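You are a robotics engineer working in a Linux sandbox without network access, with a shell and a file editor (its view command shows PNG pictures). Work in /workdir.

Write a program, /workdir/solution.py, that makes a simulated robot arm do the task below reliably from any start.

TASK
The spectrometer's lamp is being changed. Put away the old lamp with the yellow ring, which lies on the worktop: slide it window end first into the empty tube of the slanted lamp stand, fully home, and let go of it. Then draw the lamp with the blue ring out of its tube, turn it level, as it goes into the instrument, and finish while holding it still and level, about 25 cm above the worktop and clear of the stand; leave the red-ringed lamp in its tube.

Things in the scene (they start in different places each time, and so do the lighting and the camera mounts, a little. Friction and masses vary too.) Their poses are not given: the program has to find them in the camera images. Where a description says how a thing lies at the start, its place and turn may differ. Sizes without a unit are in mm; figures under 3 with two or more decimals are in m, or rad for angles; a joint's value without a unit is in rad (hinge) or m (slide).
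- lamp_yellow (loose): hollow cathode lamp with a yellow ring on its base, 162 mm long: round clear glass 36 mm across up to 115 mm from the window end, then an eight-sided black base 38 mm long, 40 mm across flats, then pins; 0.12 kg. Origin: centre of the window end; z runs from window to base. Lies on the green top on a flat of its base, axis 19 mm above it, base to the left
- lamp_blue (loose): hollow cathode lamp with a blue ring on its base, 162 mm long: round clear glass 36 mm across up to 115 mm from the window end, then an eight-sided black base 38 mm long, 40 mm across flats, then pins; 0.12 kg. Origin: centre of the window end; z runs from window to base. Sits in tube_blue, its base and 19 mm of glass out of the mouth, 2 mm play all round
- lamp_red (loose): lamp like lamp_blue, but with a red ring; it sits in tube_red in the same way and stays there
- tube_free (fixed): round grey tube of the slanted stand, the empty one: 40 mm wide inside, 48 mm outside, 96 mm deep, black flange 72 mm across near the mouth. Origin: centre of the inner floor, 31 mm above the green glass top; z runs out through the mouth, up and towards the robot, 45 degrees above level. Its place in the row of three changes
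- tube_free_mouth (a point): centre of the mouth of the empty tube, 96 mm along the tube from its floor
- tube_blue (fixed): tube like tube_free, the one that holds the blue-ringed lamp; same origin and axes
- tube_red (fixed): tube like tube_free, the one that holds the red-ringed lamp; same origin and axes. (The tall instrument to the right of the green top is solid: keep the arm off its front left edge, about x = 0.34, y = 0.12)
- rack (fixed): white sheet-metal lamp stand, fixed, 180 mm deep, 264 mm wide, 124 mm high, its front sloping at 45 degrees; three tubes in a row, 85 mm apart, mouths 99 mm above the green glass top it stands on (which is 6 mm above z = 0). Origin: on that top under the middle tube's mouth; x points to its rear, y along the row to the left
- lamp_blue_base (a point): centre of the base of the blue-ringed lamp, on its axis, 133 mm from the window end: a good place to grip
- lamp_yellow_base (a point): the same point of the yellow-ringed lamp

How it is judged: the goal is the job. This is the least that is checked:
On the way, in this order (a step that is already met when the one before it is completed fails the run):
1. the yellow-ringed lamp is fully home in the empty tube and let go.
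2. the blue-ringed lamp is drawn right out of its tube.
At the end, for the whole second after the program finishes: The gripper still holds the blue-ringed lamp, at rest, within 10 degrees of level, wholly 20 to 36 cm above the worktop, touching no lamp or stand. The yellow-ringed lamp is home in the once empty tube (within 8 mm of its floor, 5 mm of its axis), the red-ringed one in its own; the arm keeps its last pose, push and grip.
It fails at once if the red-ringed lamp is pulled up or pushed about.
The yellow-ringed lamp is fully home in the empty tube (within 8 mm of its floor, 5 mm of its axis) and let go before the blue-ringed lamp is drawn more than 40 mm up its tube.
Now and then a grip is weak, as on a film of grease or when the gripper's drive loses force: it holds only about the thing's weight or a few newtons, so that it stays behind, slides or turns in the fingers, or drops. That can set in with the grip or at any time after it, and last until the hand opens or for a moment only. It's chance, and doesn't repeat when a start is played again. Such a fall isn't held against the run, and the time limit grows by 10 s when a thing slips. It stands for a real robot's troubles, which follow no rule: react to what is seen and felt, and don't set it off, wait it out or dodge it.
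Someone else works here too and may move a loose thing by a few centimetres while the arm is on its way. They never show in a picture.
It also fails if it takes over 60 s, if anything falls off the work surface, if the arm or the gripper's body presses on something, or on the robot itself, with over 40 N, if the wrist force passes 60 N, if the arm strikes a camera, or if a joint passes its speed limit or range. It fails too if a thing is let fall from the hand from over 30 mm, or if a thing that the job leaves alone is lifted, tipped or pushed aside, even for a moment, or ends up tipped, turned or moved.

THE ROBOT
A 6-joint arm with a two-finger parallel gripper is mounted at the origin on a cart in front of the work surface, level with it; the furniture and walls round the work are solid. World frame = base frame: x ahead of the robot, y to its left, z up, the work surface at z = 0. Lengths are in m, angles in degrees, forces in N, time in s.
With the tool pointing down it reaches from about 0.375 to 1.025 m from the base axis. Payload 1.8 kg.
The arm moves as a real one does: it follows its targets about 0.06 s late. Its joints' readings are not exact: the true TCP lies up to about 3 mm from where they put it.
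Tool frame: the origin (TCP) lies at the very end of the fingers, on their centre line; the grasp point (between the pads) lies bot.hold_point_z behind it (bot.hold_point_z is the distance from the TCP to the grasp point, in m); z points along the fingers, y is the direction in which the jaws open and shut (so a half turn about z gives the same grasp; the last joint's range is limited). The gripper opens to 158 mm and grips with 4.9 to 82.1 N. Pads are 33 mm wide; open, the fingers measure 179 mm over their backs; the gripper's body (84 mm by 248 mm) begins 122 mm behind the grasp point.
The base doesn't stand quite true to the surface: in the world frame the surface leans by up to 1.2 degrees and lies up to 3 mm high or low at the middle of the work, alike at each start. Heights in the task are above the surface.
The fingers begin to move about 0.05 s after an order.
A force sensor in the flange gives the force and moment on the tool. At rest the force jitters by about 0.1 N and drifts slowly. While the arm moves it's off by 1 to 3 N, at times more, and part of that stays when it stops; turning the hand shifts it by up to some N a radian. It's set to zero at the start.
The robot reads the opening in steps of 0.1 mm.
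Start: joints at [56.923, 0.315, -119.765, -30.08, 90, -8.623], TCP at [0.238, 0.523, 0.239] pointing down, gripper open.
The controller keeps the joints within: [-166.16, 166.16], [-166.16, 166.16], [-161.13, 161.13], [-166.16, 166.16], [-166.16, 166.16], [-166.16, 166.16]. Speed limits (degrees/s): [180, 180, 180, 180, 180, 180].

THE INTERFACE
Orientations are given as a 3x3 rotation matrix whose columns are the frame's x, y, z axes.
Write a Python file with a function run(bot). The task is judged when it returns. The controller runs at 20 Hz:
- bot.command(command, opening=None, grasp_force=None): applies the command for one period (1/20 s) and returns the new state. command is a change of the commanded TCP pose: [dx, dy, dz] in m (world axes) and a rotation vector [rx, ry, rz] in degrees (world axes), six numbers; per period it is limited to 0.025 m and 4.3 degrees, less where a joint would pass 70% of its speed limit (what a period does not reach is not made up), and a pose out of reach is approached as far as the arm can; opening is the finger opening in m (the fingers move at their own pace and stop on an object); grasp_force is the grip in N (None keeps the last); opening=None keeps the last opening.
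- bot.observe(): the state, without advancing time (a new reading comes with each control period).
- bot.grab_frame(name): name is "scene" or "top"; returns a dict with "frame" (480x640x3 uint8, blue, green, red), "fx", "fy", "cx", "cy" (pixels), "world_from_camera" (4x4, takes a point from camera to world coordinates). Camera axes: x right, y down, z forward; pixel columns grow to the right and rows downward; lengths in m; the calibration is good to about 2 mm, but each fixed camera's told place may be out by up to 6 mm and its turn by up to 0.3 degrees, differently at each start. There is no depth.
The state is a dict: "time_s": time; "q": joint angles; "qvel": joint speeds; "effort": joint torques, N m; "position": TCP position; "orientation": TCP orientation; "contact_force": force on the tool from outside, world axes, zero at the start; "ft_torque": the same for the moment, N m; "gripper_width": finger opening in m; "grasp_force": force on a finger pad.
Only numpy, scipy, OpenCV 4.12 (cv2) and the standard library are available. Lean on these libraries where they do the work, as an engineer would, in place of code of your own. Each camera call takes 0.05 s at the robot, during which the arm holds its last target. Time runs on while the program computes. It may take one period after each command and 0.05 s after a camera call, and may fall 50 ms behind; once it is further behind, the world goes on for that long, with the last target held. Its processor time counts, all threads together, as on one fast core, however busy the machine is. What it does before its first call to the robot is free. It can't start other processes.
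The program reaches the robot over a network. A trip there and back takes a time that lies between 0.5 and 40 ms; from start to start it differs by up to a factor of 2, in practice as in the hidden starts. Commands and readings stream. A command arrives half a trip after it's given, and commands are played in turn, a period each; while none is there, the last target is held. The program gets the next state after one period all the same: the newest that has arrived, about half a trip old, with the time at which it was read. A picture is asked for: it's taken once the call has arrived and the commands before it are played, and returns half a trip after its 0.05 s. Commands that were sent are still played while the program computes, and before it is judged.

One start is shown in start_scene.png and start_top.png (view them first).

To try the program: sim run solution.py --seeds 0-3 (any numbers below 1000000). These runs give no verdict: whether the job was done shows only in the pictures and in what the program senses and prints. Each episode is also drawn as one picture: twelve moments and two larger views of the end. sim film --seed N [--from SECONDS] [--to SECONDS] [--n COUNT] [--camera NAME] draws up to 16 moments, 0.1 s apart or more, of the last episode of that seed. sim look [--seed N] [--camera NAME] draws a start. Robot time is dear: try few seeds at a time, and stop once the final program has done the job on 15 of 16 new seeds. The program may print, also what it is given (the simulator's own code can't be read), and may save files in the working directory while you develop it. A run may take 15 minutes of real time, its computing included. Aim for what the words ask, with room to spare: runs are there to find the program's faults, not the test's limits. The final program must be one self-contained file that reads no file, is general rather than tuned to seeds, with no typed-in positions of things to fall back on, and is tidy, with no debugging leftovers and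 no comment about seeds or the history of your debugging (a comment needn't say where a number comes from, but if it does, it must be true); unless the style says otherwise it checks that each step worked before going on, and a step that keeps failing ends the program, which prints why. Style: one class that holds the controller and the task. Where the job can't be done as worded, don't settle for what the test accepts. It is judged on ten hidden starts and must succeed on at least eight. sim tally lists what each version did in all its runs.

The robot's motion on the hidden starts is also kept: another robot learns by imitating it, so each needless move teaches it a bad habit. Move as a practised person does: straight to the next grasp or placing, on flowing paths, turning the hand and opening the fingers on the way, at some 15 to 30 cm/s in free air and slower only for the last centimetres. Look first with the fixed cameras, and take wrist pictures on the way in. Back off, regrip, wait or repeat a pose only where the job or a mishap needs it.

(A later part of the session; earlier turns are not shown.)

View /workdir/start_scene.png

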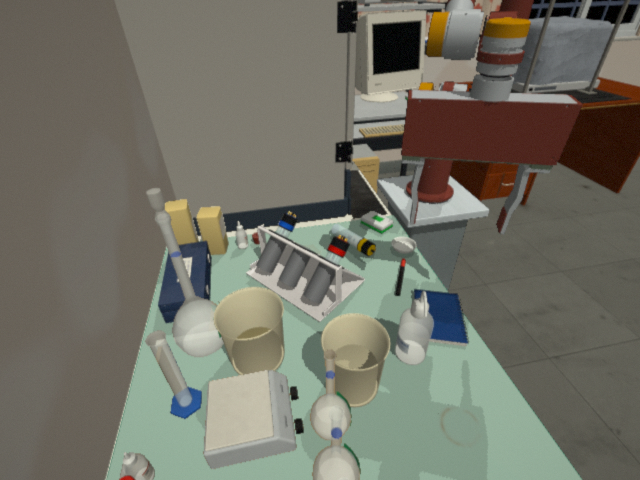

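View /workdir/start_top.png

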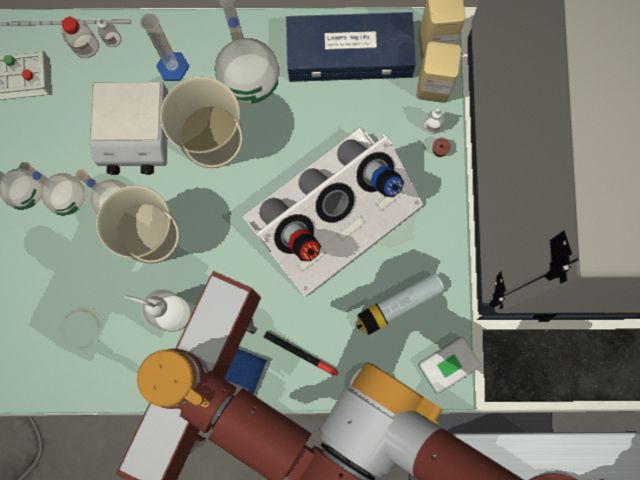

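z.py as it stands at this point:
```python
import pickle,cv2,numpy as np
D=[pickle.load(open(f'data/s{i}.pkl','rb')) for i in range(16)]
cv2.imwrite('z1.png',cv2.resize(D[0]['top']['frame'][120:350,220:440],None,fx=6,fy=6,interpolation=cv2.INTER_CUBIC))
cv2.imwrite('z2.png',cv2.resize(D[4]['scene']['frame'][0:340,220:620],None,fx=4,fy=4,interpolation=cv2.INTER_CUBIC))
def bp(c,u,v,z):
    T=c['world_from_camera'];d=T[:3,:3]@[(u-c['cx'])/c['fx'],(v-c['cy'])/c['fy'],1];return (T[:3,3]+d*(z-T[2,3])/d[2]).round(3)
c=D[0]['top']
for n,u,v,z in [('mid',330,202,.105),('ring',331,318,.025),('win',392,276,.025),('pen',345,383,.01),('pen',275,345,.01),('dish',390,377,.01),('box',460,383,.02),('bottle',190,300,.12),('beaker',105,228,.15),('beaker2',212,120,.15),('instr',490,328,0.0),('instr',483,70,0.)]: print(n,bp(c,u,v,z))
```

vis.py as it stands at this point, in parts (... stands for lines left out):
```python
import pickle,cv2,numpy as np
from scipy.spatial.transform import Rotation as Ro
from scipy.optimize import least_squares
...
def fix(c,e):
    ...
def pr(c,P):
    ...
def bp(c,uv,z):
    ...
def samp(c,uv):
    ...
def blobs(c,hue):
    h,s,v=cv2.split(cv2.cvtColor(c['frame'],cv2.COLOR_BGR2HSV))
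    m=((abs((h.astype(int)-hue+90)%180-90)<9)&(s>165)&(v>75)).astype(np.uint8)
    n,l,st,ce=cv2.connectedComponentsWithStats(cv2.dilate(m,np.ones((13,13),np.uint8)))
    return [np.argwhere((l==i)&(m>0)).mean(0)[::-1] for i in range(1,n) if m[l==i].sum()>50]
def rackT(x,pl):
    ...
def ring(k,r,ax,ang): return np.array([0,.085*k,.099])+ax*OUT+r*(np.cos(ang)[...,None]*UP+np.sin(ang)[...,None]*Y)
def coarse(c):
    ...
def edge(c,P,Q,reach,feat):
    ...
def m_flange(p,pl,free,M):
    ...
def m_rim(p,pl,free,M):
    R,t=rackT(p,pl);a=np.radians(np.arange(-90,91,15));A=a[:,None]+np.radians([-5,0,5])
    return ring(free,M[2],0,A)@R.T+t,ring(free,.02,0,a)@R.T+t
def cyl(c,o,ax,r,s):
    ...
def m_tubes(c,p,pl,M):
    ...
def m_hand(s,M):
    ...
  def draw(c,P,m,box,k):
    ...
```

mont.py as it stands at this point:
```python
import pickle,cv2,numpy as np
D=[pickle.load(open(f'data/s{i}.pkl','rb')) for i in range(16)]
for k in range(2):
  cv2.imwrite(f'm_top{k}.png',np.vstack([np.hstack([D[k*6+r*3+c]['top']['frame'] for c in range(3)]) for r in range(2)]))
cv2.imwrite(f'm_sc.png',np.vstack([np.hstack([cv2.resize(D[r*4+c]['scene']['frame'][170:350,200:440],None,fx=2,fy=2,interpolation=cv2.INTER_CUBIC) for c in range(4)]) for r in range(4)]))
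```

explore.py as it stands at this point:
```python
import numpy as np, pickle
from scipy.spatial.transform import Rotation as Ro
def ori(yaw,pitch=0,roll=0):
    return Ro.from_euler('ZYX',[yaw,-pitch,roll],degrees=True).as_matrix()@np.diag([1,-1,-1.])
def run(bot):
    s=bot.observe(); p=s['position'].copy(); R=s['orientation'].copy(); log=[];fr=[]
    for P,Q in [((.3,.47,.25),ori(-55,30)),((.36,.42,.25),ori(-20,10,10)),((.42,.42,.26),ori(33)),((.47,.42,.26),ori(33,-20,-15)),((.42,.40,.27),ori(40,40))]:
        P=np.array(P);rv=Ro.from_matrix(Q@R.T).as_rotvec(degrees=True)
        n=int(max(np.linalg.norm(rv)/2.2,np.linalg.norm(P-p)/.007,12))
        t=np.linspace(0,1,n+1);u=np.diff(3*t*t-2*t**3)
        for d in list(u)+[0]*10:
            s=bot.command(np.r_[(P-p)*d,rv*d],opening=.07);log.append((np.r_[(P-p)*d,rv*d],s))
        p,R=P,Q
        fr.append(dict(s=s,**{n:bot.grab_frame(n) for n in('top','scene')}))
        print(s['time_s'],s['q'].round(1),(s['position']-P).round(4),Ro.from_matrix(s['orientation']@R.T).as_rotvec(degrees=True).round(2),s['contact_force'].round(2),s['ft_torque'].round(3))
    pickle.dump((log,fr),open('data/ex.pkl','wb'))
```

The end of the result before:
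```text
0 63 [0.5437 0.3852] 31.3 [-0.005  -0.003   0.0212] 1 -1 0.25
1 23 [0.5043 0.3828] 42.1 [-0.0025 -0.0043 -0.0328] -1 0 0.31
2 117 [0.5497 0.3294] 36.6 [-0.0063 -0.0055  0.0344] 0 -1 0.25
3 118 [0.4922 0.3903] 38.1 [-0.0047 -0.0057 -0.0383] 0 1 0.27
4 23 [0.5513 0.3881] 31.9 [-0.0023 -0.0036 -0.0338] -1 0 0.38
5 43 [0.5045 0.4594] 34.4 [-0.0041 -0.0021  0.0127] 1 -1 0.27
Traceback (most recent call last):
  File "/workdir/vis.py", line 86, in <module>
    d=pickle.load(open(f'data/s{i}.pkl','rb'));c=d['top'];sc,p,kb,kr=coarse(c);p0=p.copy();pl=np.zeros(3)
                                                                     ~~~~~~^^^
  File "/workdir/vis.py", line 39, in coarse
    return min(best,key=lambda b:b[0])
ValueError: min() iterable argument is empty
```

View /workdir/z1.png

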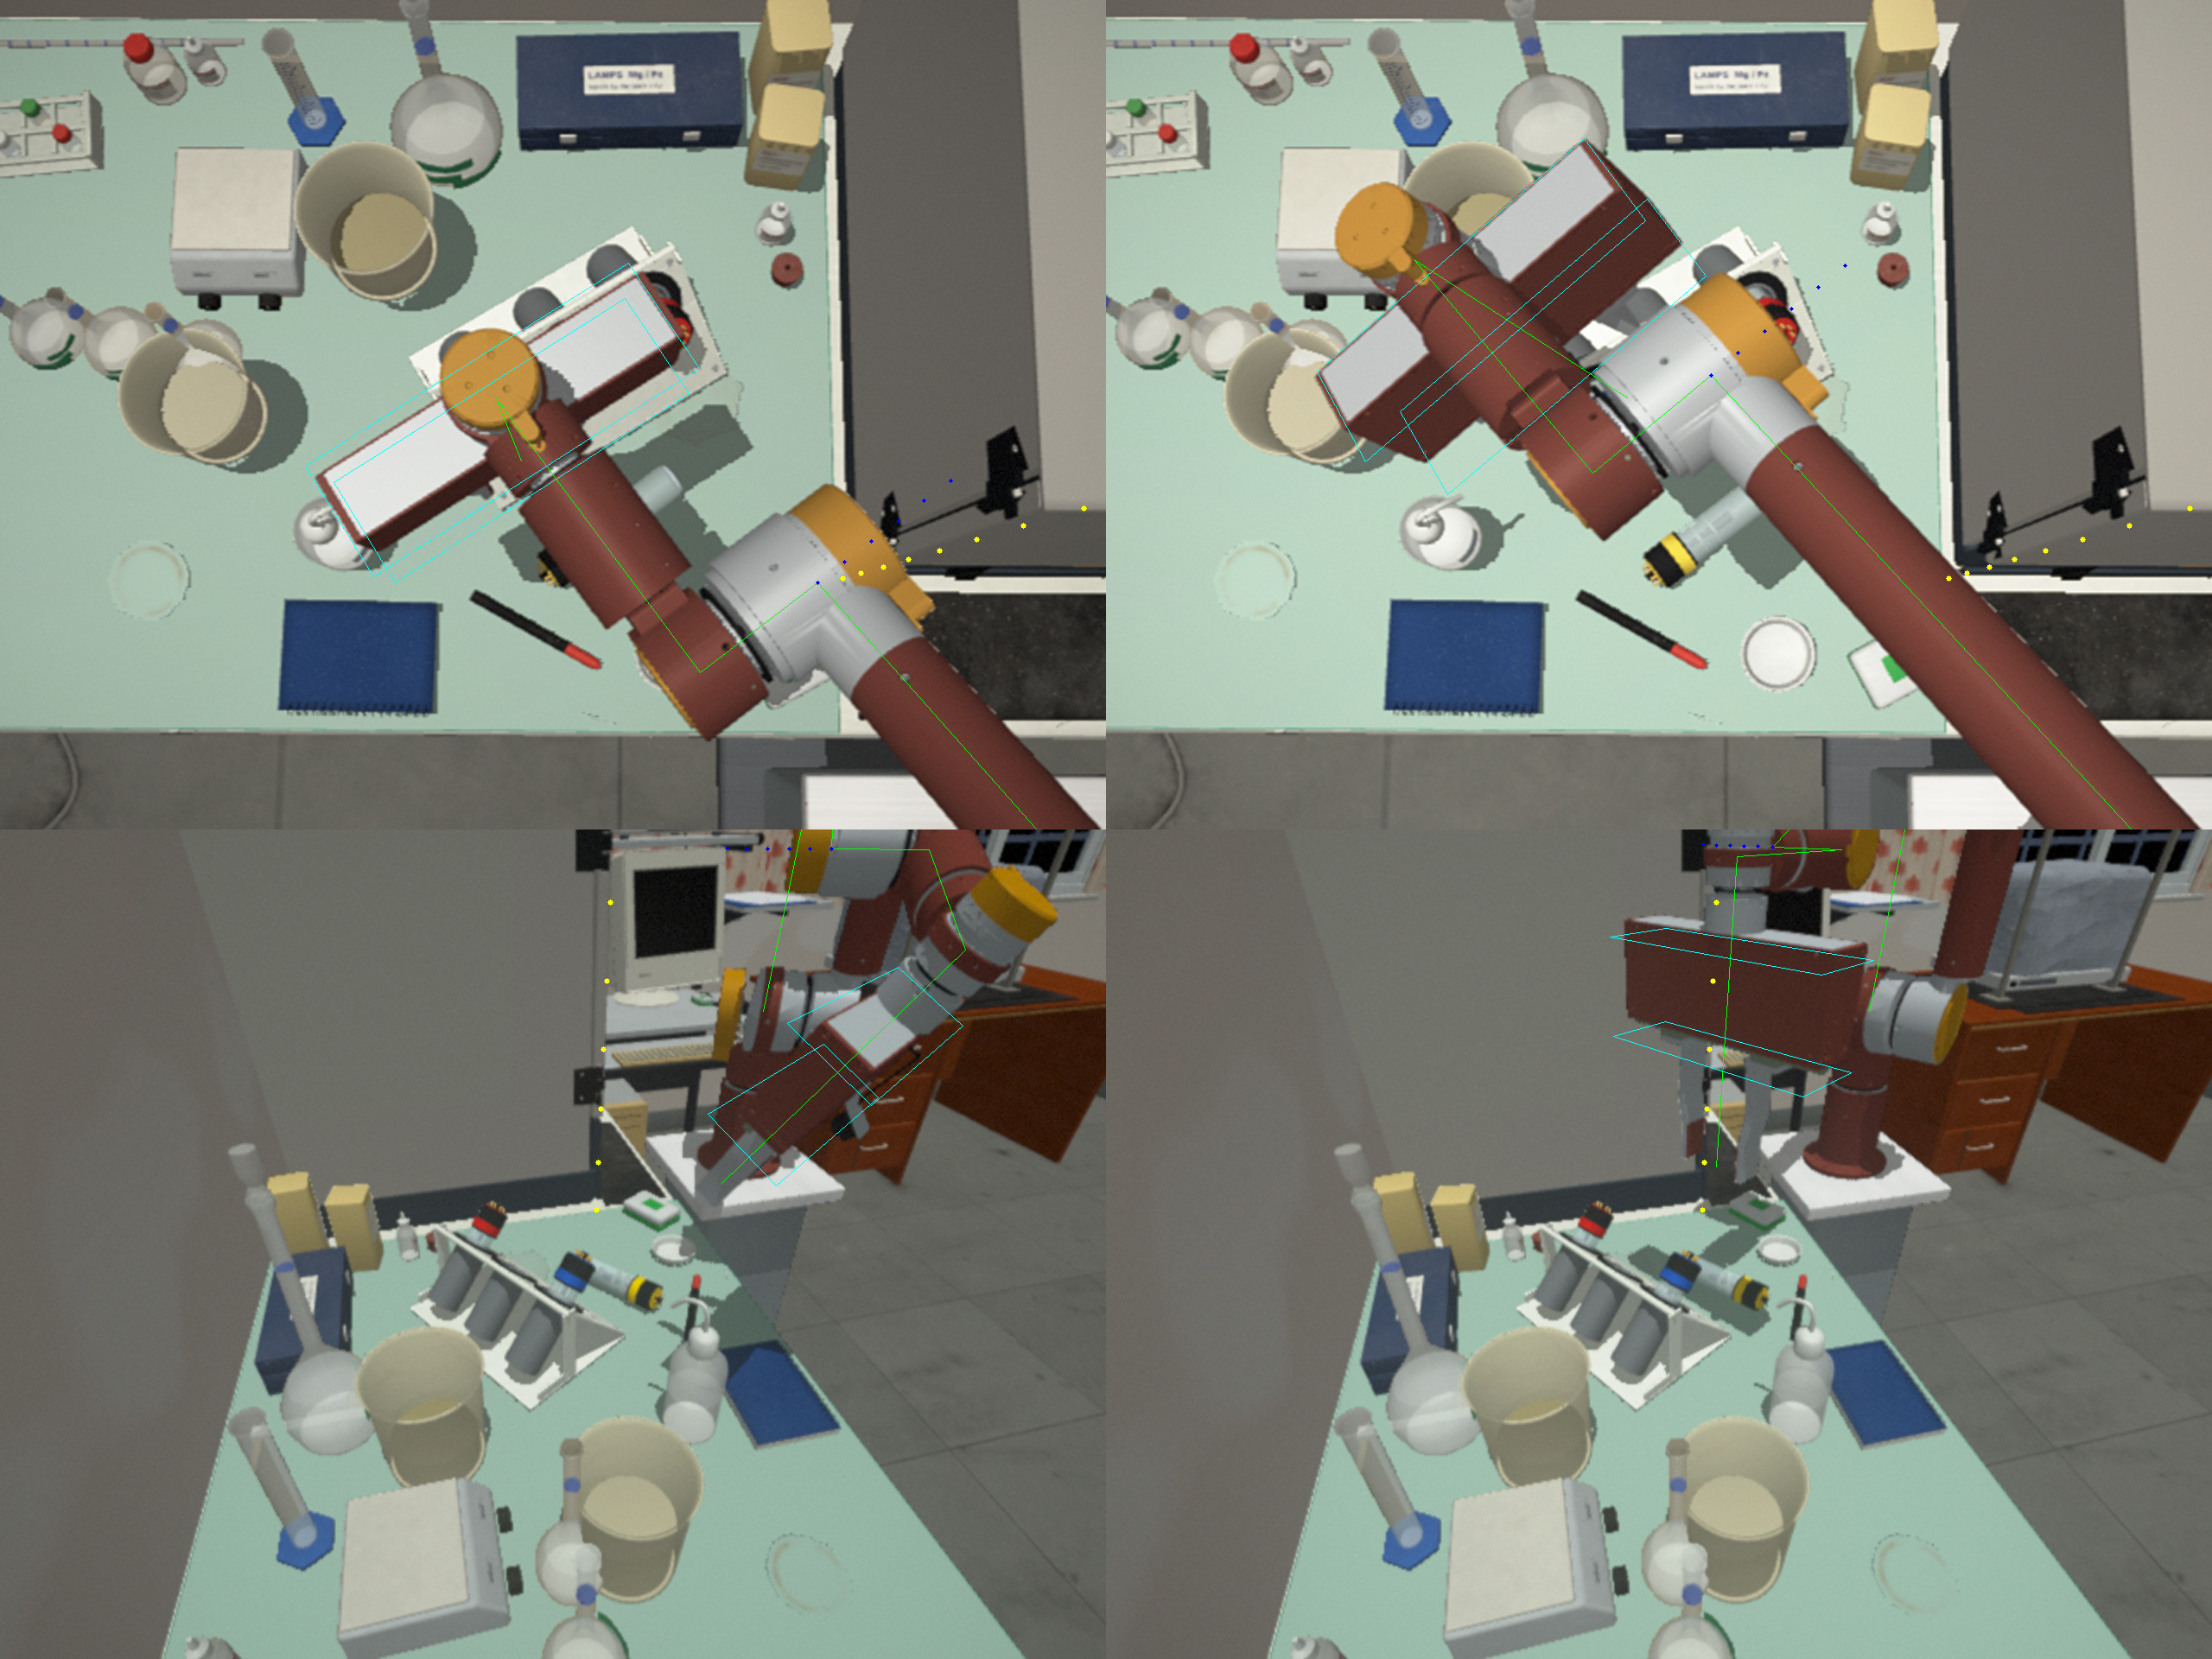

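```bash
cd /workdir; sed -i 's/(s>165)&(v>75)/(s>120)\&(s*(v\/255)>60)/; s/x\*.032/x*.026/' vis.py; python3 vis.py
```

View /workdir/z1.png

```text
0 21 [0.5437 0.3852] 31.3 [ 0.0006 -0.0001  0.0104] 1 -1 0.25
1 25 [0.5043 0.3828] 42.1 [ 0.0015  0.0002 -0.021 ] -1 0 0.31
2 31 [0.5498 0.3294] 36.5 [-0.0008 -0.0022  0.0222] 0 -1 0.22
3 27 [0.4922 0.3903] 38.2 [ 0.0001 -0.0008 -0.0253] 0 1 0.23
4 31 [0.5513 0.3881] 31.9 [ 0.0022 -0.     -0.022 ] -1 0 0.38
5 22 [0.5045 0.4594] 34.4 [0.0013 0.0013 0.005 ] 1 -1 0.28
6 48 [0.51  0.361] 35.9 [ 0.001   0.001  -0.0123] -1 1 0.21
7 19 [0.5337 0.365 ] 34.2 [ 0.0003 -0.0002 -0.0147] 0 1 0.24
8 22 [0.5132 0.3857] 40.3 [ 0.0011 -0.0001 -0.0099] -1 1 0.21
9 24 [0.5569 0.3984] 33.1 [ 0.002   0.0005 -0.0244] -1 0 0.25
10 56 [0.496  0.4535] 32.9 [ 0.0017  0.0015 -0.0142] -1 1 0.21
11 16 [0.5237 0.3751] 31.9 [-0.0003  0.0003  0.0206] 1 0 0.31
12 29 [0.5566 0.3651] 33.0 [ 0.002   0.0005 -0.0235] -1 0 0.26
13 48 [0.5802 0.3915] 34.3 [0.0007 0.0011 0.0149] 0 -1 0.18
14 30 [0.5538 0.3545] 41.4 [ 0.0023  0.0005 -0.0094] -1 1 0.23
15 57 [0.5617 0.3979] 31.9 [0.0017 0.0027 0.0086] 1 -1 0.22
```

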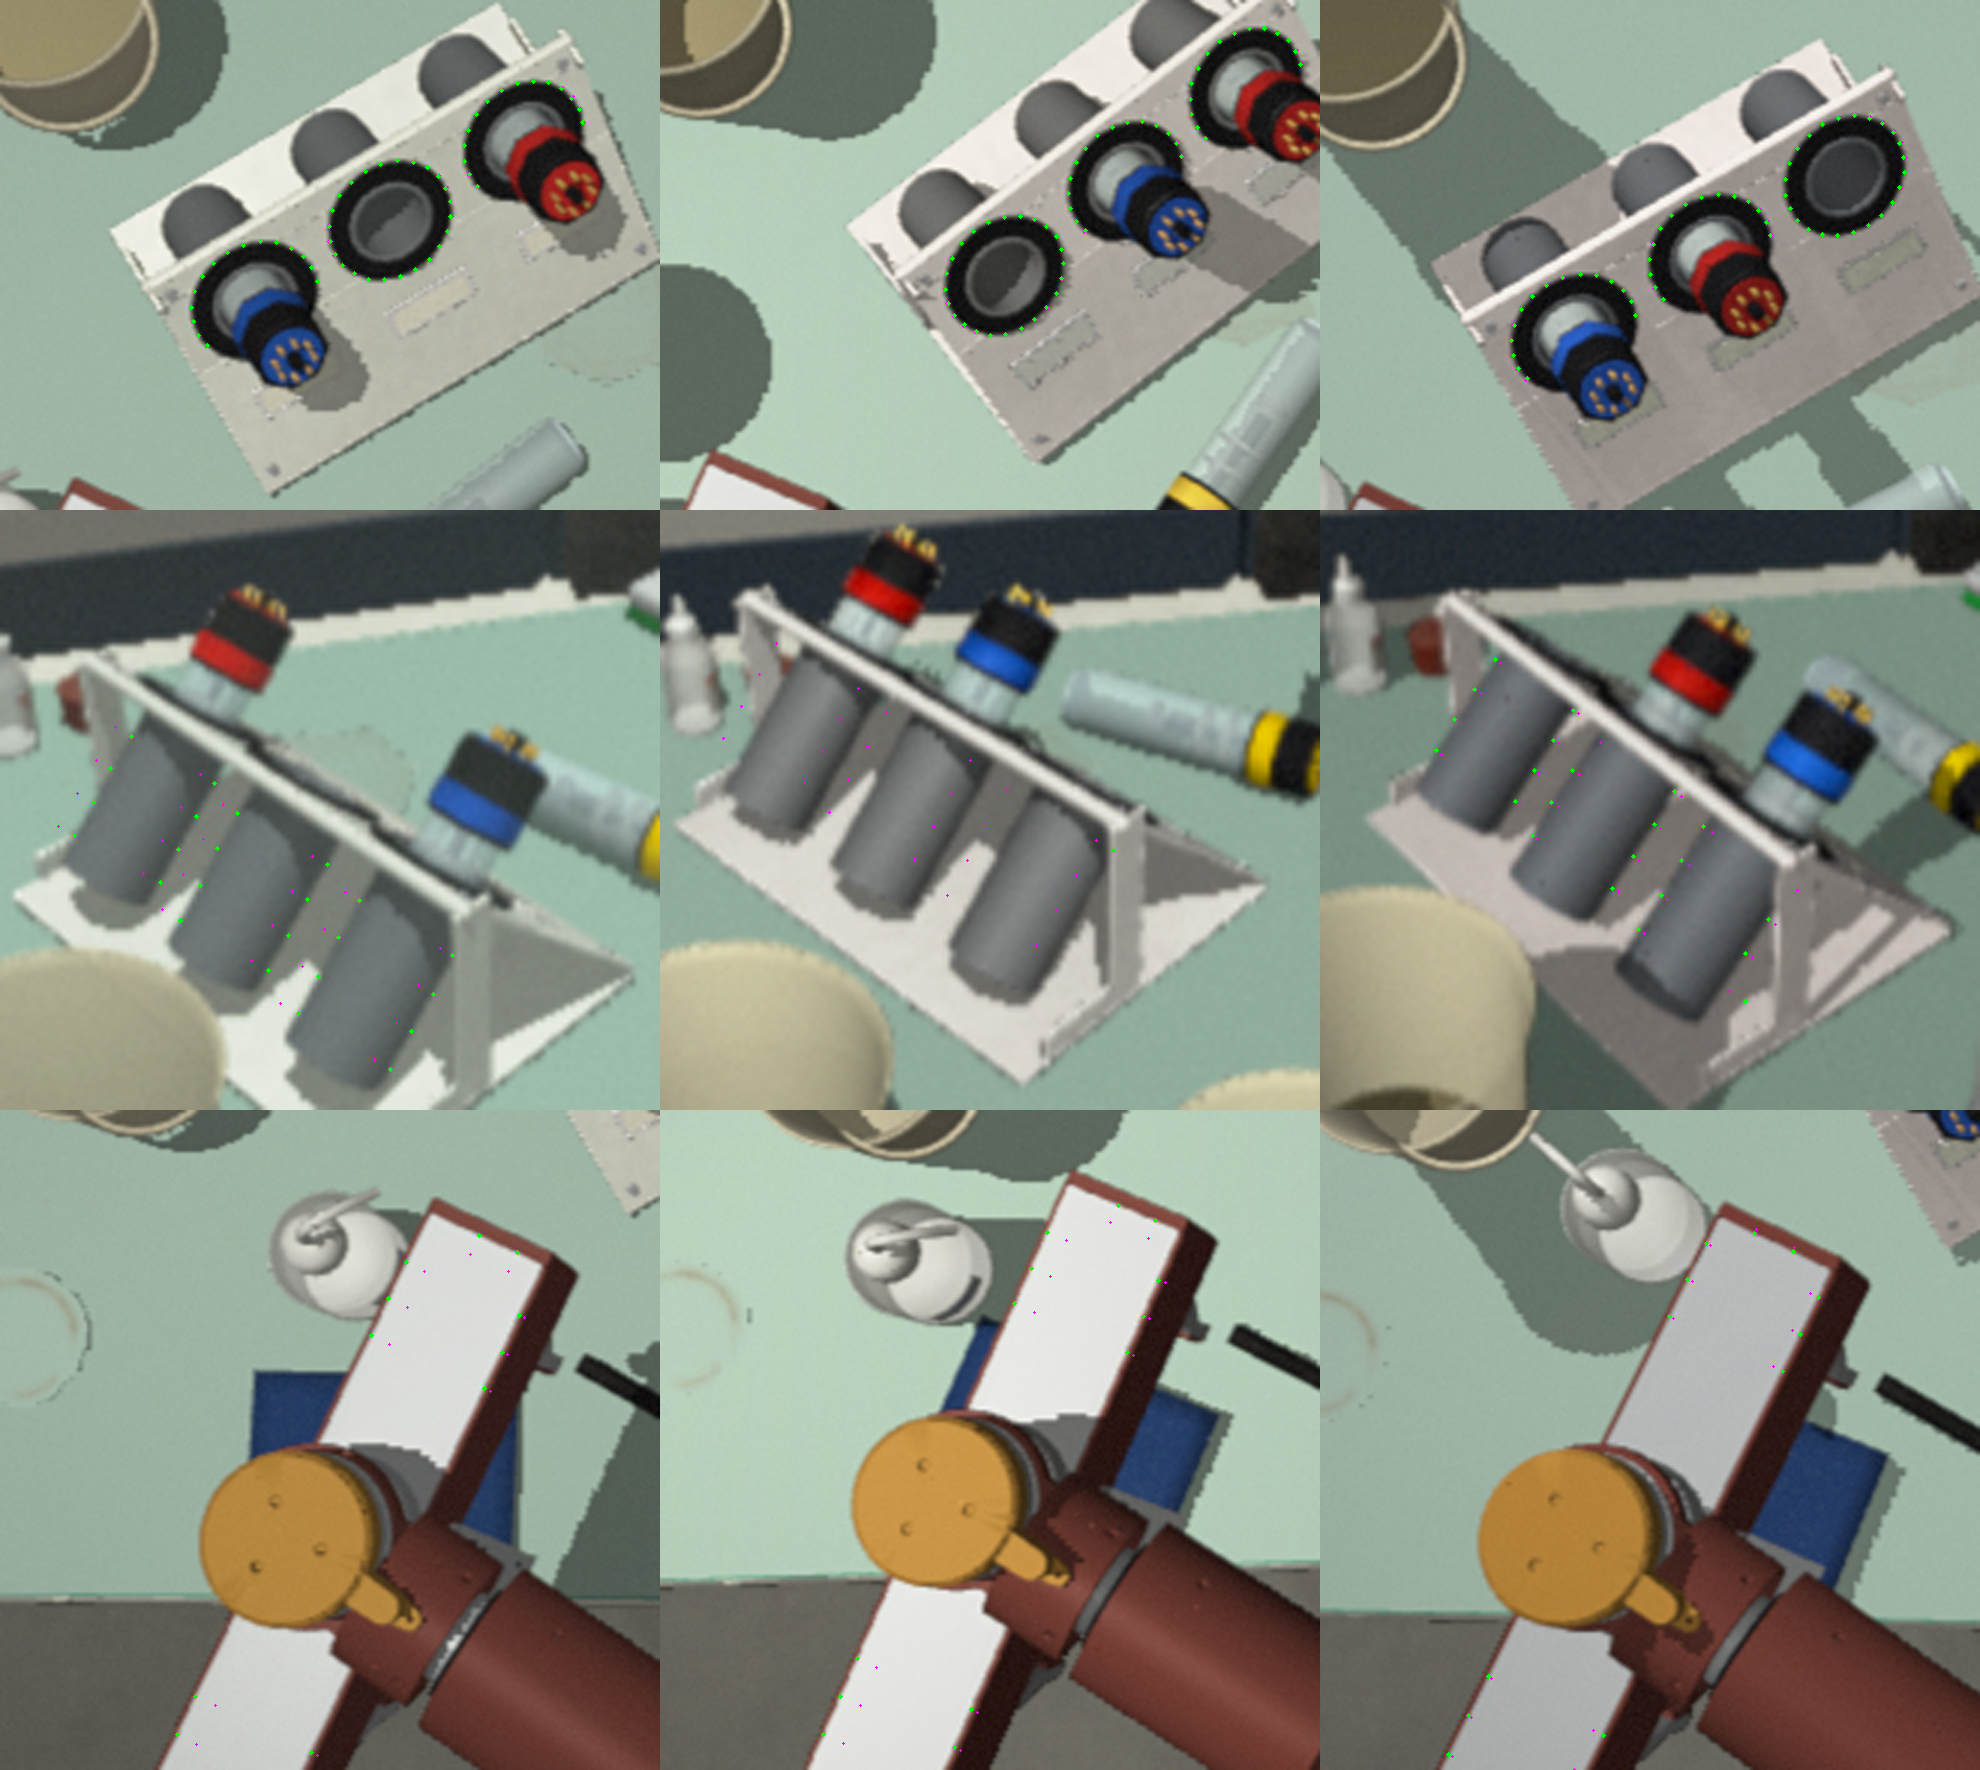

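```bash
cd /workdir; cat > cal.py <<'E'
from vis import *
from scipy.sparse import lil_matrix
def edge2(c,P,Q,reach,feat,loc=1.5):
    uv=pr(c,P);t=unit(uv[:,-1]-uv[:,0]);n=t[:,::-1]*[1,-1];mid=uv.mean(1)
    n*=np.sign(((pr(c,Q)-mid)*n).sum(1))[:,None]
    W=int(reach*1.42+loc+2);st=np.arange(-W,W+.01,.25)
    prof=samp(c,uv[:,:,None]+n[:,None,None]*st[:,None]).mean(1)
    g=feat(prof[:,4:]-prof[:,:-4]);st=st[2:-2]
    g=cv2.GaussianBlur(g.astype(np.float32),(9,1),1.8)
    g*=((uv>3)&(uv<[636,476])).all((1,2))[:,None]
    sh=np.mgrid[-reach:reach+.1:.5,-reach:reach+.1:.5].reshape(2,-1).T@n.T
    G=np.arange(len(n));e=sh[np.sqrt(g.clip(0))[G,((sh-st[0])*4).round().astype(int)].sum(1).argmax()]
    i=np.where(abs(st-e[:,None])<=loc,g,-1e3).argmax(1);a,b,d=(g[G,i+k] for k in(-1,0,1))
    ok=(b>=a)&(b>=d);off=st[i]+.25*.5*(a-d)/np.minimum(a-2*b+d,-1e-6)*ok
    return mid+n*off[:,None],n,b*ok
if __name__=='__main__':
  D=[pickle.load(open(f'data/s{i}.pkl','rb')) for i in range(16)]
  fr=pickle.load(open('data/ex.pkl','rb'))[1]
  M0[4:7]=.023,.115,-.247
  NG=12;x=np.r_[M0,0,0,0,0,0];info=[]
  for d in D:
    sc,p,kb,kr=coarse(d['top']);x=np.r_[x,np.zeros(12),p];info.append(-kb-kr)
  def model(x,i,kind,cam,f):
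    M,pl=x[:7],x[7:10];v=x[NG+15*i:NG+15*i+15];c=fix(f[cam],v[:6] if cam=='top' else v[6:12]);p=v[12:]
    if kind=='fl':return c,m_flange(p,pl,info[i],M)
    if kind=='rim':return c,m_rim(p,pl,info[i],M)
    if kind=='tube':return c,m_tubes(c,p,pl,M)
    s=dict(f['s']);s['position']=s['position']+s['orientation']@[x[10],x[11],0]
    return c,m_hand(s,M)
  O=[(i,k,c,D[i]) for i in range(16) for k,c in[('fl','top'),('rim','top'),('tube','scene'),('hand','top'),('hand','scene')]]+[(0,'hand',c,f) for f in fr for c in('top','scene')]
  sig=np.r_[[.003]*3,[.0025]*3,[.003]*3,[.0025]*3]
  for it in range(3):
    Ms=[]
    for o in O:
        c,(P,Q)=model(x,*o);m=edge2(c,P,Q,(7 if o[1]!='rim' else 0) if it==0 else (0 if o[1]=='rim' else 2),fall if o[1]=='hand' else rise,2.5 if it==0 else 1.2)
        Ms.append((m[0],m[1],(m[2]>(15 if o[1]=='hand' else 5))*(it>0 or o[1]!='rim')))
    def res(x,split=False):
        r=[]
        for o,m in zip(O,Ms):
            c,(P,Q)=model(x,*o);e=((pr(c,P).mean(1)-m[0])*m[1]).sum(1)*m[2];r.append(e if split else np.sign(e)*np.sqrt(np.log1p((e/.5)**2))*1.3)
        if split:return r
        return np.concatenate(r+[x[NG+15*i:NG+15*i+12]/sig for i in range(16)])
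    sp=lil_matrix((len(res(x)),len(x)));k=0
    for i,n in[(o[0],len(m[0])) for o,m in zip(O,Ms)]+[(i,12) for i in range(16)]:
        sp[k:k+n,:NG]=1;sp[k:k+n,NG+15*i:NG+15*i+15]=1;k+=n
    from scipy.optimize._numdiff import approx_derivative
    r=least_squares(res,x,jac=lambda x:approx_derivative(res,x,method='2-point',sparsity=sp).toarray(),x_scale=.003,max_nfev=25);x=r.x
    print(x[:NG]*1000,'\n',np.sqrt(np.diag(np.linalg.pinv(r.jac.T@r.jac)))[:NG]*1000)
  for o,m,e in zip(O,Ms,res(x,True)):print(o[:3],int(m[2].sum()),np.sqrt((e**2).sum()/max(m[2].sum(),1)).round(2),end=';')
  print();print((x[NG:].reshape(16,15)[:,:12]*1000).round(1));print((x[NG:].reshape(16,15)[:,:12]*1000).mean(0).round(1))
E
time python3 cal.py
```

```text
[  35.3635  -17.2003   57.547    24.1013   23.4803  118.1361 -246.9484    7.8681  -25.5882   -4.8881    0.2551    0.1326] 
 [ 0.0374 19.6514  0.      0.0564  0.0357  0.1146  0.3217 13.4569  2.1716  2.8807  0.164   0.1718]
[  35.4359  -14.1841   55.8033   24.0684   23.4808  118.1516 -247.1681    5.9531  -22.7159   -3.9676    0.2705    0.1823] 
 [0.0373 0.8024 0.3941 0.0593 0.0352 0.0988 0.2823 0.9448 2.2229 2.8605 0.1501 0.1562]
[  35.4385  -13.2477   55.1095   24.0788   23.4809  118.1499 -247.1711    5.3562  -23.0196   -2.9285    0.2728    0.1827] 
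 [0.0371 0.8107 0.4038 0.0576 0.0352 0.0987 0.2821 0.94   2.1793 2.856  0.1501 0.1561]
(0, 'fl', 'top') 54 0.11;(0, 'rim', 'top') 4 0.46;(0, 'tube', 'scene') 23 0.17;(0, 'hand', 'top') 10 0.14;(0, 'hand', 'scene') 16 0.22;(1, 'fl', 'top') 54 0.12;(1, 'rim', 'top') 5 0.69;(1, 'tube', 'scene') 24 0.19;(1, 'hand', 'top') 12 0.07;(1, 'hand', 'scene') 16 0.11;(2, 'fl', 'top') 54 0.11;(2, 'rim', 'top') 3 0.64;(2, 'tube', 'scene') 22 0.33;(2, 'hand', 'top') 13 0.11;(2, 'hand', 'scene') 16 0.17;(3, 'fl', 'top') 54 0.1;(3, 'rim', 'top') 3 0.52;(3, 'tube', 'scene') 21 0.19;(3, 'hand', 'top') 12 0.09;(3, 'hand', 'scene') 16 0.28;(4, 'fl', 'top') 54 0.11;(4, 'rim', 'top') 3 0.53;(4, 'tube', 'scene') 21 0.28;(4, 'hand', 'top') 8 0.06;(4, 'hand', 'scene') 16 0.22;(5, 'fl', 'top') 54 0.12;(5, 'rim', 'top') 4 0.47;(5, 'tube', 'scene') 23 0.23;(5, 'hand', 'top') 12 0.06;(5, 'hand', 'scene') 16 0.26;(6, 'fl', 'top') 54 0.16;(6, 'rim', 'top') 4 0.38;(6, 'tube', 'scene') 22 0.2;(6, 'hand', 'top') 13 0.18;(6, 'hand', 'scene') 16 0.21;(7, 'fl', 'top') 54 0.1;(7, 'rim', 'top') 4 0.6;(7, 'tube', 'scene') 18 0.21;(7, 'hand', 'top') 11 0.11;(7, 'hand', 'scene') 16 0.25;(8, 'fl', 'top') 54 0.1;(8, 'rim', 'top') 4 0.4;(8, 'tube', 'scene') 22 0.34;(8, 'hand', 'top') 9 0.09;(8, 'hand', 'scene') 16 0.23;(9, 'fl', 'top') 54 0.12;(9, 'rim', 'top') 4 0.47;(9, 'tube', 'scene') 21 0.21;(9, 'hand', 'top') 13 0.07;(9, 'hand', 'scene') 16 0.17;(10, 'fl', 'top') 54 0.1;(10, 'rim', 'top') 5 0.57;(10, 'tube', 'scene') 23 0.13;(10, 'hand', 'top') 12 0.08;(10, 'hand', 'scene') 16 0.1;(11, 'fl', 'top') 54 0.11;(11, 'rim', 'top') 3 0.72;(11, 'tube', 'scene') 23 0.2;(11, 'hand', 'top') 10 0.11;(11, 'hand', 'scene') 16 0.16;(12, 'fl', 'top') 54 0.1;(12, 'rim', 'top') 5 0.49;(12, 'tube', 'scene') 21 0.27;(12, 'hand', 'top') 13 0.06;(12, 'hand', 'scene') 16 0.31;(13, 'fl', 'top') 54 0.14;(13, 'rim', 'top') 2 0.2;(13, 'tube', 'scene') 20 0.26;(13, 'hand', 'top') 12 0.09;(13, 'hand', 'scene') 16 0.19;(14, 'fl', 'top')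 54 0.08;(14, 'rim', 'top') 3 0.33;(14, 'tube', 'scene') 21 0.14;(14, 'hand', 'top') 10 0.2;(14, 'hand', 'scene') 15 0.11;(15, 'fl', 'top') 54 0.13;(15, 'rim', 'top') 3 0.55;(15, 'tube', 'scene') 22 0.2;(15, 'hand', 'top') 11 0.09;(15, 'hand', 'scene') 16 0.12;(0, 'hand', 'top') 8 0.52;(0, 'hand', 'scene') 9 0.58;(0, 'hand', 'top') 14 0.22;(0, 'hand', 'scene') 3 1.22;(0, 'hand', 'top') 16 0.14;(0, 'hand', 'scene') 16 0.18;(0, 'hand', 'top') 16 0.42;(0, 'hand', 'scene') 16 0.22;(0, 'hand', 'top') 16 0.33;(0, 'hand', 'scene') 0 0.0;
[[-6.  -0.6 -1.8 -0.7 -1.5  2.5  1.7 -0.2 -0.1  0.3 -4.2  0.8]
 [ 1.3 -4.1  1.8 -2.5 -1.3 -1.2 -2.8  0.6  4.6 -0.5  3.  -0.5]
 [-2.5 -1.2 -1.9 -0.4  2.7 -0.1  1.3 -2.8  5.9 -1.5  1.8  1.2]
 [-1.6  1.8 -0.3  1.  -0.1 -1.7 -1.1 -1.9  1.3  2.2  3.6  0.8]
 [ 1.4 -1.7  3.7 -0.8 -1.9  0.5 -0.3 -0.3 -2.1  2.1 -0.6 -0.5]
 [-1.   0.   2.9 -1.  -0.4  1.3 -4.9 -0.4 -0.5  2.2  1.  -1. ]
 [-0.  -0.2 -2.7  1.3  0.4 -3.  -2.6 -0.1 -0.6  1.8  1.8 -0.3]
 [ 1.  -0.5 -0.1  0.6  1.7 -3.3  1.9 -1.1  2.5 -0.7 -0.6  2.4]
 [-1.6  1.3 -0.9 -0.  -1.2  0.1 -2.3 -1.3  0.8  2.9  5.2  0.9]
 [-5.5 -1.5  0.2 -1.9  2.2  0.9  2.4 -1.8  2.   0.5  2.1  1.9]
 [-1.8 -0.3  0.4 -1.1 -0.7 -0.4  0.7 -2.7  0.2  1.2  2.6  2.3]
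 [ 3.5 -0.2  2.   0.2 -2.1 -1.   1.  -0.5 -0.6  0.8 -0.1  0. ]
 [-0.2 -2.   1.1 -2.2 -0.2  1.5  1.6 -1.6  2.2  2.   3.6  1.2]
 [-1.8 -1.7 -4.1 -0.7  1.5 -0.5  3.3 -2.8 -0.1  2.1  3.2  2.6]
 [ 1.1 -5.  -0.8 -2.   0.2 -3.2  0.2 -1.9  1.9  0.1  3.   0.6]
 [-1.3 -1.5 -0.8 -1.5 -0.4 -1.6  2.1 -0.4  4.2  0.5  3.1  1.5]]
[-0.9 -1.1 -0.1 -0.7 -0.1 -0.6  0.1 -1.2  1.4  1.   1.8  0.9]

real	0m23.118s
user	0m53.190s
sys	0m0.253s
```

```bash
cd /workdir; sed -i 's/return ring(free,M\[2\],0,A)/return ring(free,np.clip(M[2],.0225,.0255),0,A)/' vis.py; sed -i 's/;x=r.x$/;x=r.x;x[2]=x[2] if it else .024/' cal.py; python3 cal.py | cut -c1-600
```

```bash
cd /workdir; cat > z.py <<'E'
from vis import *
ims=[]
for i in range(16):
    c=pickle.load(open(f'data/s{i}.pkl','rb'))['top']
    B=[b for b in blobs(c,26) if 280<b[0]<450 and 230<b[1]<350]
    P=bp(c,B[0],.035);print(i,len(B),P,cv2.cvtColor(c['frame'],cv2.COLOR_BGR2HSV)[int(B[0][1]-2),int(B[0][0]+2)])
    g=np.stack(np.meshgrid(np.arange(.06,-.14,-.0005),np.arange(.14,-.06,-.0005))[::-1]+(np.zeros((400,400)),),-1)+P
    ims.append(samp(c,pr(c,g)))
cv2.imwrite('z1.png',np.vstack([np.hstack(ims[r*4:r*4+4]) for r in range(4)]))
E
python3 z.py
```

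View /workdir/z1.png

```text
[  35.3635  -17.2003   24.       24.1013   23.4803  118.1361 -246.9484    7.8681  -25.5882   -4.8881    0.2551    0.1326] 
 [ 0.0374 19.6514  0.      0.0564  0.0357  0.1146  0.3217 13.4569  2.1716  2.8807  0.164   0.1718]
[  35.432   -15.7702   23.7156   24.0572   23.4795  118.1475 -247.1806    7.2557  -23.2537   -2.7       0.2729    0.1818] 
 [0.0371 0.8073 0.2151 0.0593 0.0352 0.0988 0.2823 0.9299 2.2193 2.8571 0.1501 0.1562]
[  35.4329  -13.8406   23.4593   24.0465   23.48    118.1445 -247.172     5.9547  -23.7946   -1.993     0.2796    0.1838] 
 [0.037  0.7582 0.1871 0.0584 0.0352 0.0988 0.2821 0.9021 2.1963 2.8507 0.1505 0.1564]
(0, 'fl', 'top') 54 0.11;(0, 'rim', 'top') 3 0.62;(0, 'tube', 'scene') 23 0.18;(0, 'hand', 'top') 10 0.14;(0, 'hand', 'scene') 16 0.22;(1, 'fl', 'top') 54 0.12;(1, 'rim', 'top') 3 0.57;(1, 'tube', 'scene') 24 0.2;(1, 'hand', 'top') 12 0.07;(1, 'hand', 'scene') 16 0.11;(2, 'fl', 'top') 54 0.11;(2, 'rim', 'top') 3 0.67;(2, 'tube', 'scene') 23 0.39;(2, 'hand', 'top') 13 0.11;(2, 'hand', 'scene') 16 0.17;(3, 'fl', 'top') 54 0.1;(3, 'rim', 'top') 4 0.69;(3, 'tube', 'scene') 21 0.22;(3, 'hand', 'top') 12 0.08;(3, 'hand', 'scene') 16 0.28;(4, 'fl', 'top') 54 0.11;(4, 'rim', 'top') 3 0.57;(4, 'tube', 
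[[-6.1 -0.5 -1.8 -0.7 -1.5  2.5  1.9 -0.2  0.   0.4 -4.2  0.5]
 [ 1.6 -3.9  1.6 -2.6 -1.  -1.2 -2.9  0.5  4.5 -0.4  3.2 -0.5]
 [-2.5 -1.1 -1.7 -0.5  2.7 -0.1  1.3 -2.8  5.9 -1.4  1.8  1.2]
 [-1.5  1.8 -0.4  1.  -0.1 -1.8 -1.1 -1.8  1.3  2.1  3.6  1. ]
 [ 1.4 -1.7  3.9 -0.8 -1.8  0.7 -0.3 -0.5 -2.2  2.1 -0.5 -0.7]
 [-0.9 -0.1  3.  -0.9 -0.3  1.3 -4.9 -0.4 -0.6  2.1  1.1 -0.9]
 [-0.1 -0.1 -2.7  1.2  0.3 -3.  -2.6 -0.1 -0.5  1.8  1.7 -0.3]
 [ 1.1 -0.6 -0.2  0.7  1.9 -3.2  1.9 -1.3  2.5 -0.7 -0.5  2.2]
 [-1.7  1.4 -1.1 -0.1 -1.3  0.3 -2.2 -1.3  0.9  2.9  5.1  0.7]
 [-5.6 -1.6  0.2 -1.9  2.1  0.9  2.5 -1.8  2.   0.5  2.1  1.8]
 [-1.9 -0.3  0.5 -1.2 -0.7 -0.3  0.7 -2.8  0.1  1.2  2.6  2.1]
 [ 3.5 -0.1  2.1  0.1 -2.1 -1.   1.  -0.4 -0.6  0.9 -0.2  0.2]
 [-0.2 -2.1  0.9 -2.  -0.3  1.6  1.6 -1.9  2.1  2.   3.7  1. ]
 [-1.8 -1.7 -4.2 -0.7  1.5 -0.5  3.4 -2.7  0.   2.2  3.1  2.6]
 [ 1.2 -5.  -1.  -2.   0.3 -3.2  0.1 -2.   1.8  0.1  3.   0.6]
 [-1.3 -1.7 -0.8 -1.4 -0.4 -1.6  2.1 -0.4  4.1  0.5  3.2  1.5]]
[-0.9 -1.1 -0.1 -0.7 -0.1 -0.5  0.1 -1.2  1.3  1.   1.8  0.8]
```

```text
0 1 [0.3611 0.3858 0.035 ] [ 25 178 225]
1 1 [0.3488 0.2487 0.035 ] [ 25 179 235]
2 1 [0.3748 0.2967 0.035 ] [ 25 177 234]
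3 1 [0.3953 0.276  0.035 ] [ 23 180 219]
4 1 [0.3696 0.3796 0.035 ] [ 30 170 221]
5 1 [0.4419 0.2317 0.035 ] [ 28 171 213]
6 1 [0.3251 0.3211 0.035 ] [ 29 153 190]
7 1 [0.3349 0.3452 0.035 ] [ 26 177 208]
8 1 [0.3245 0.2851 0.035 ] [ 31 170 223]
9 1 [0.4456 0.3113 0.035 ] [ 23 180 224]
10 1 [0.3382 0.2915 0.035 ] [ 26 161 241]
11 1 [0.3501 0.3524 0.035 ] [ 27 173 238]
12 1 [0.3506 0.3941 0.035 ] [ 28 173 229]
13 1 [0.3828 0.4338 0.035 ] [ 24 163 230]
14 1 [0.3405 0.3414 0.035 ] [ 25 169 244]
15 1 [0.4389 0.3103 0.035 ] [ 30 146 210]
[ WARN:0@0.605] global loadsave.cpp:1063 imwrite_ Unsupported depth image for selected encoder is fallbacked to CV_8U.
```

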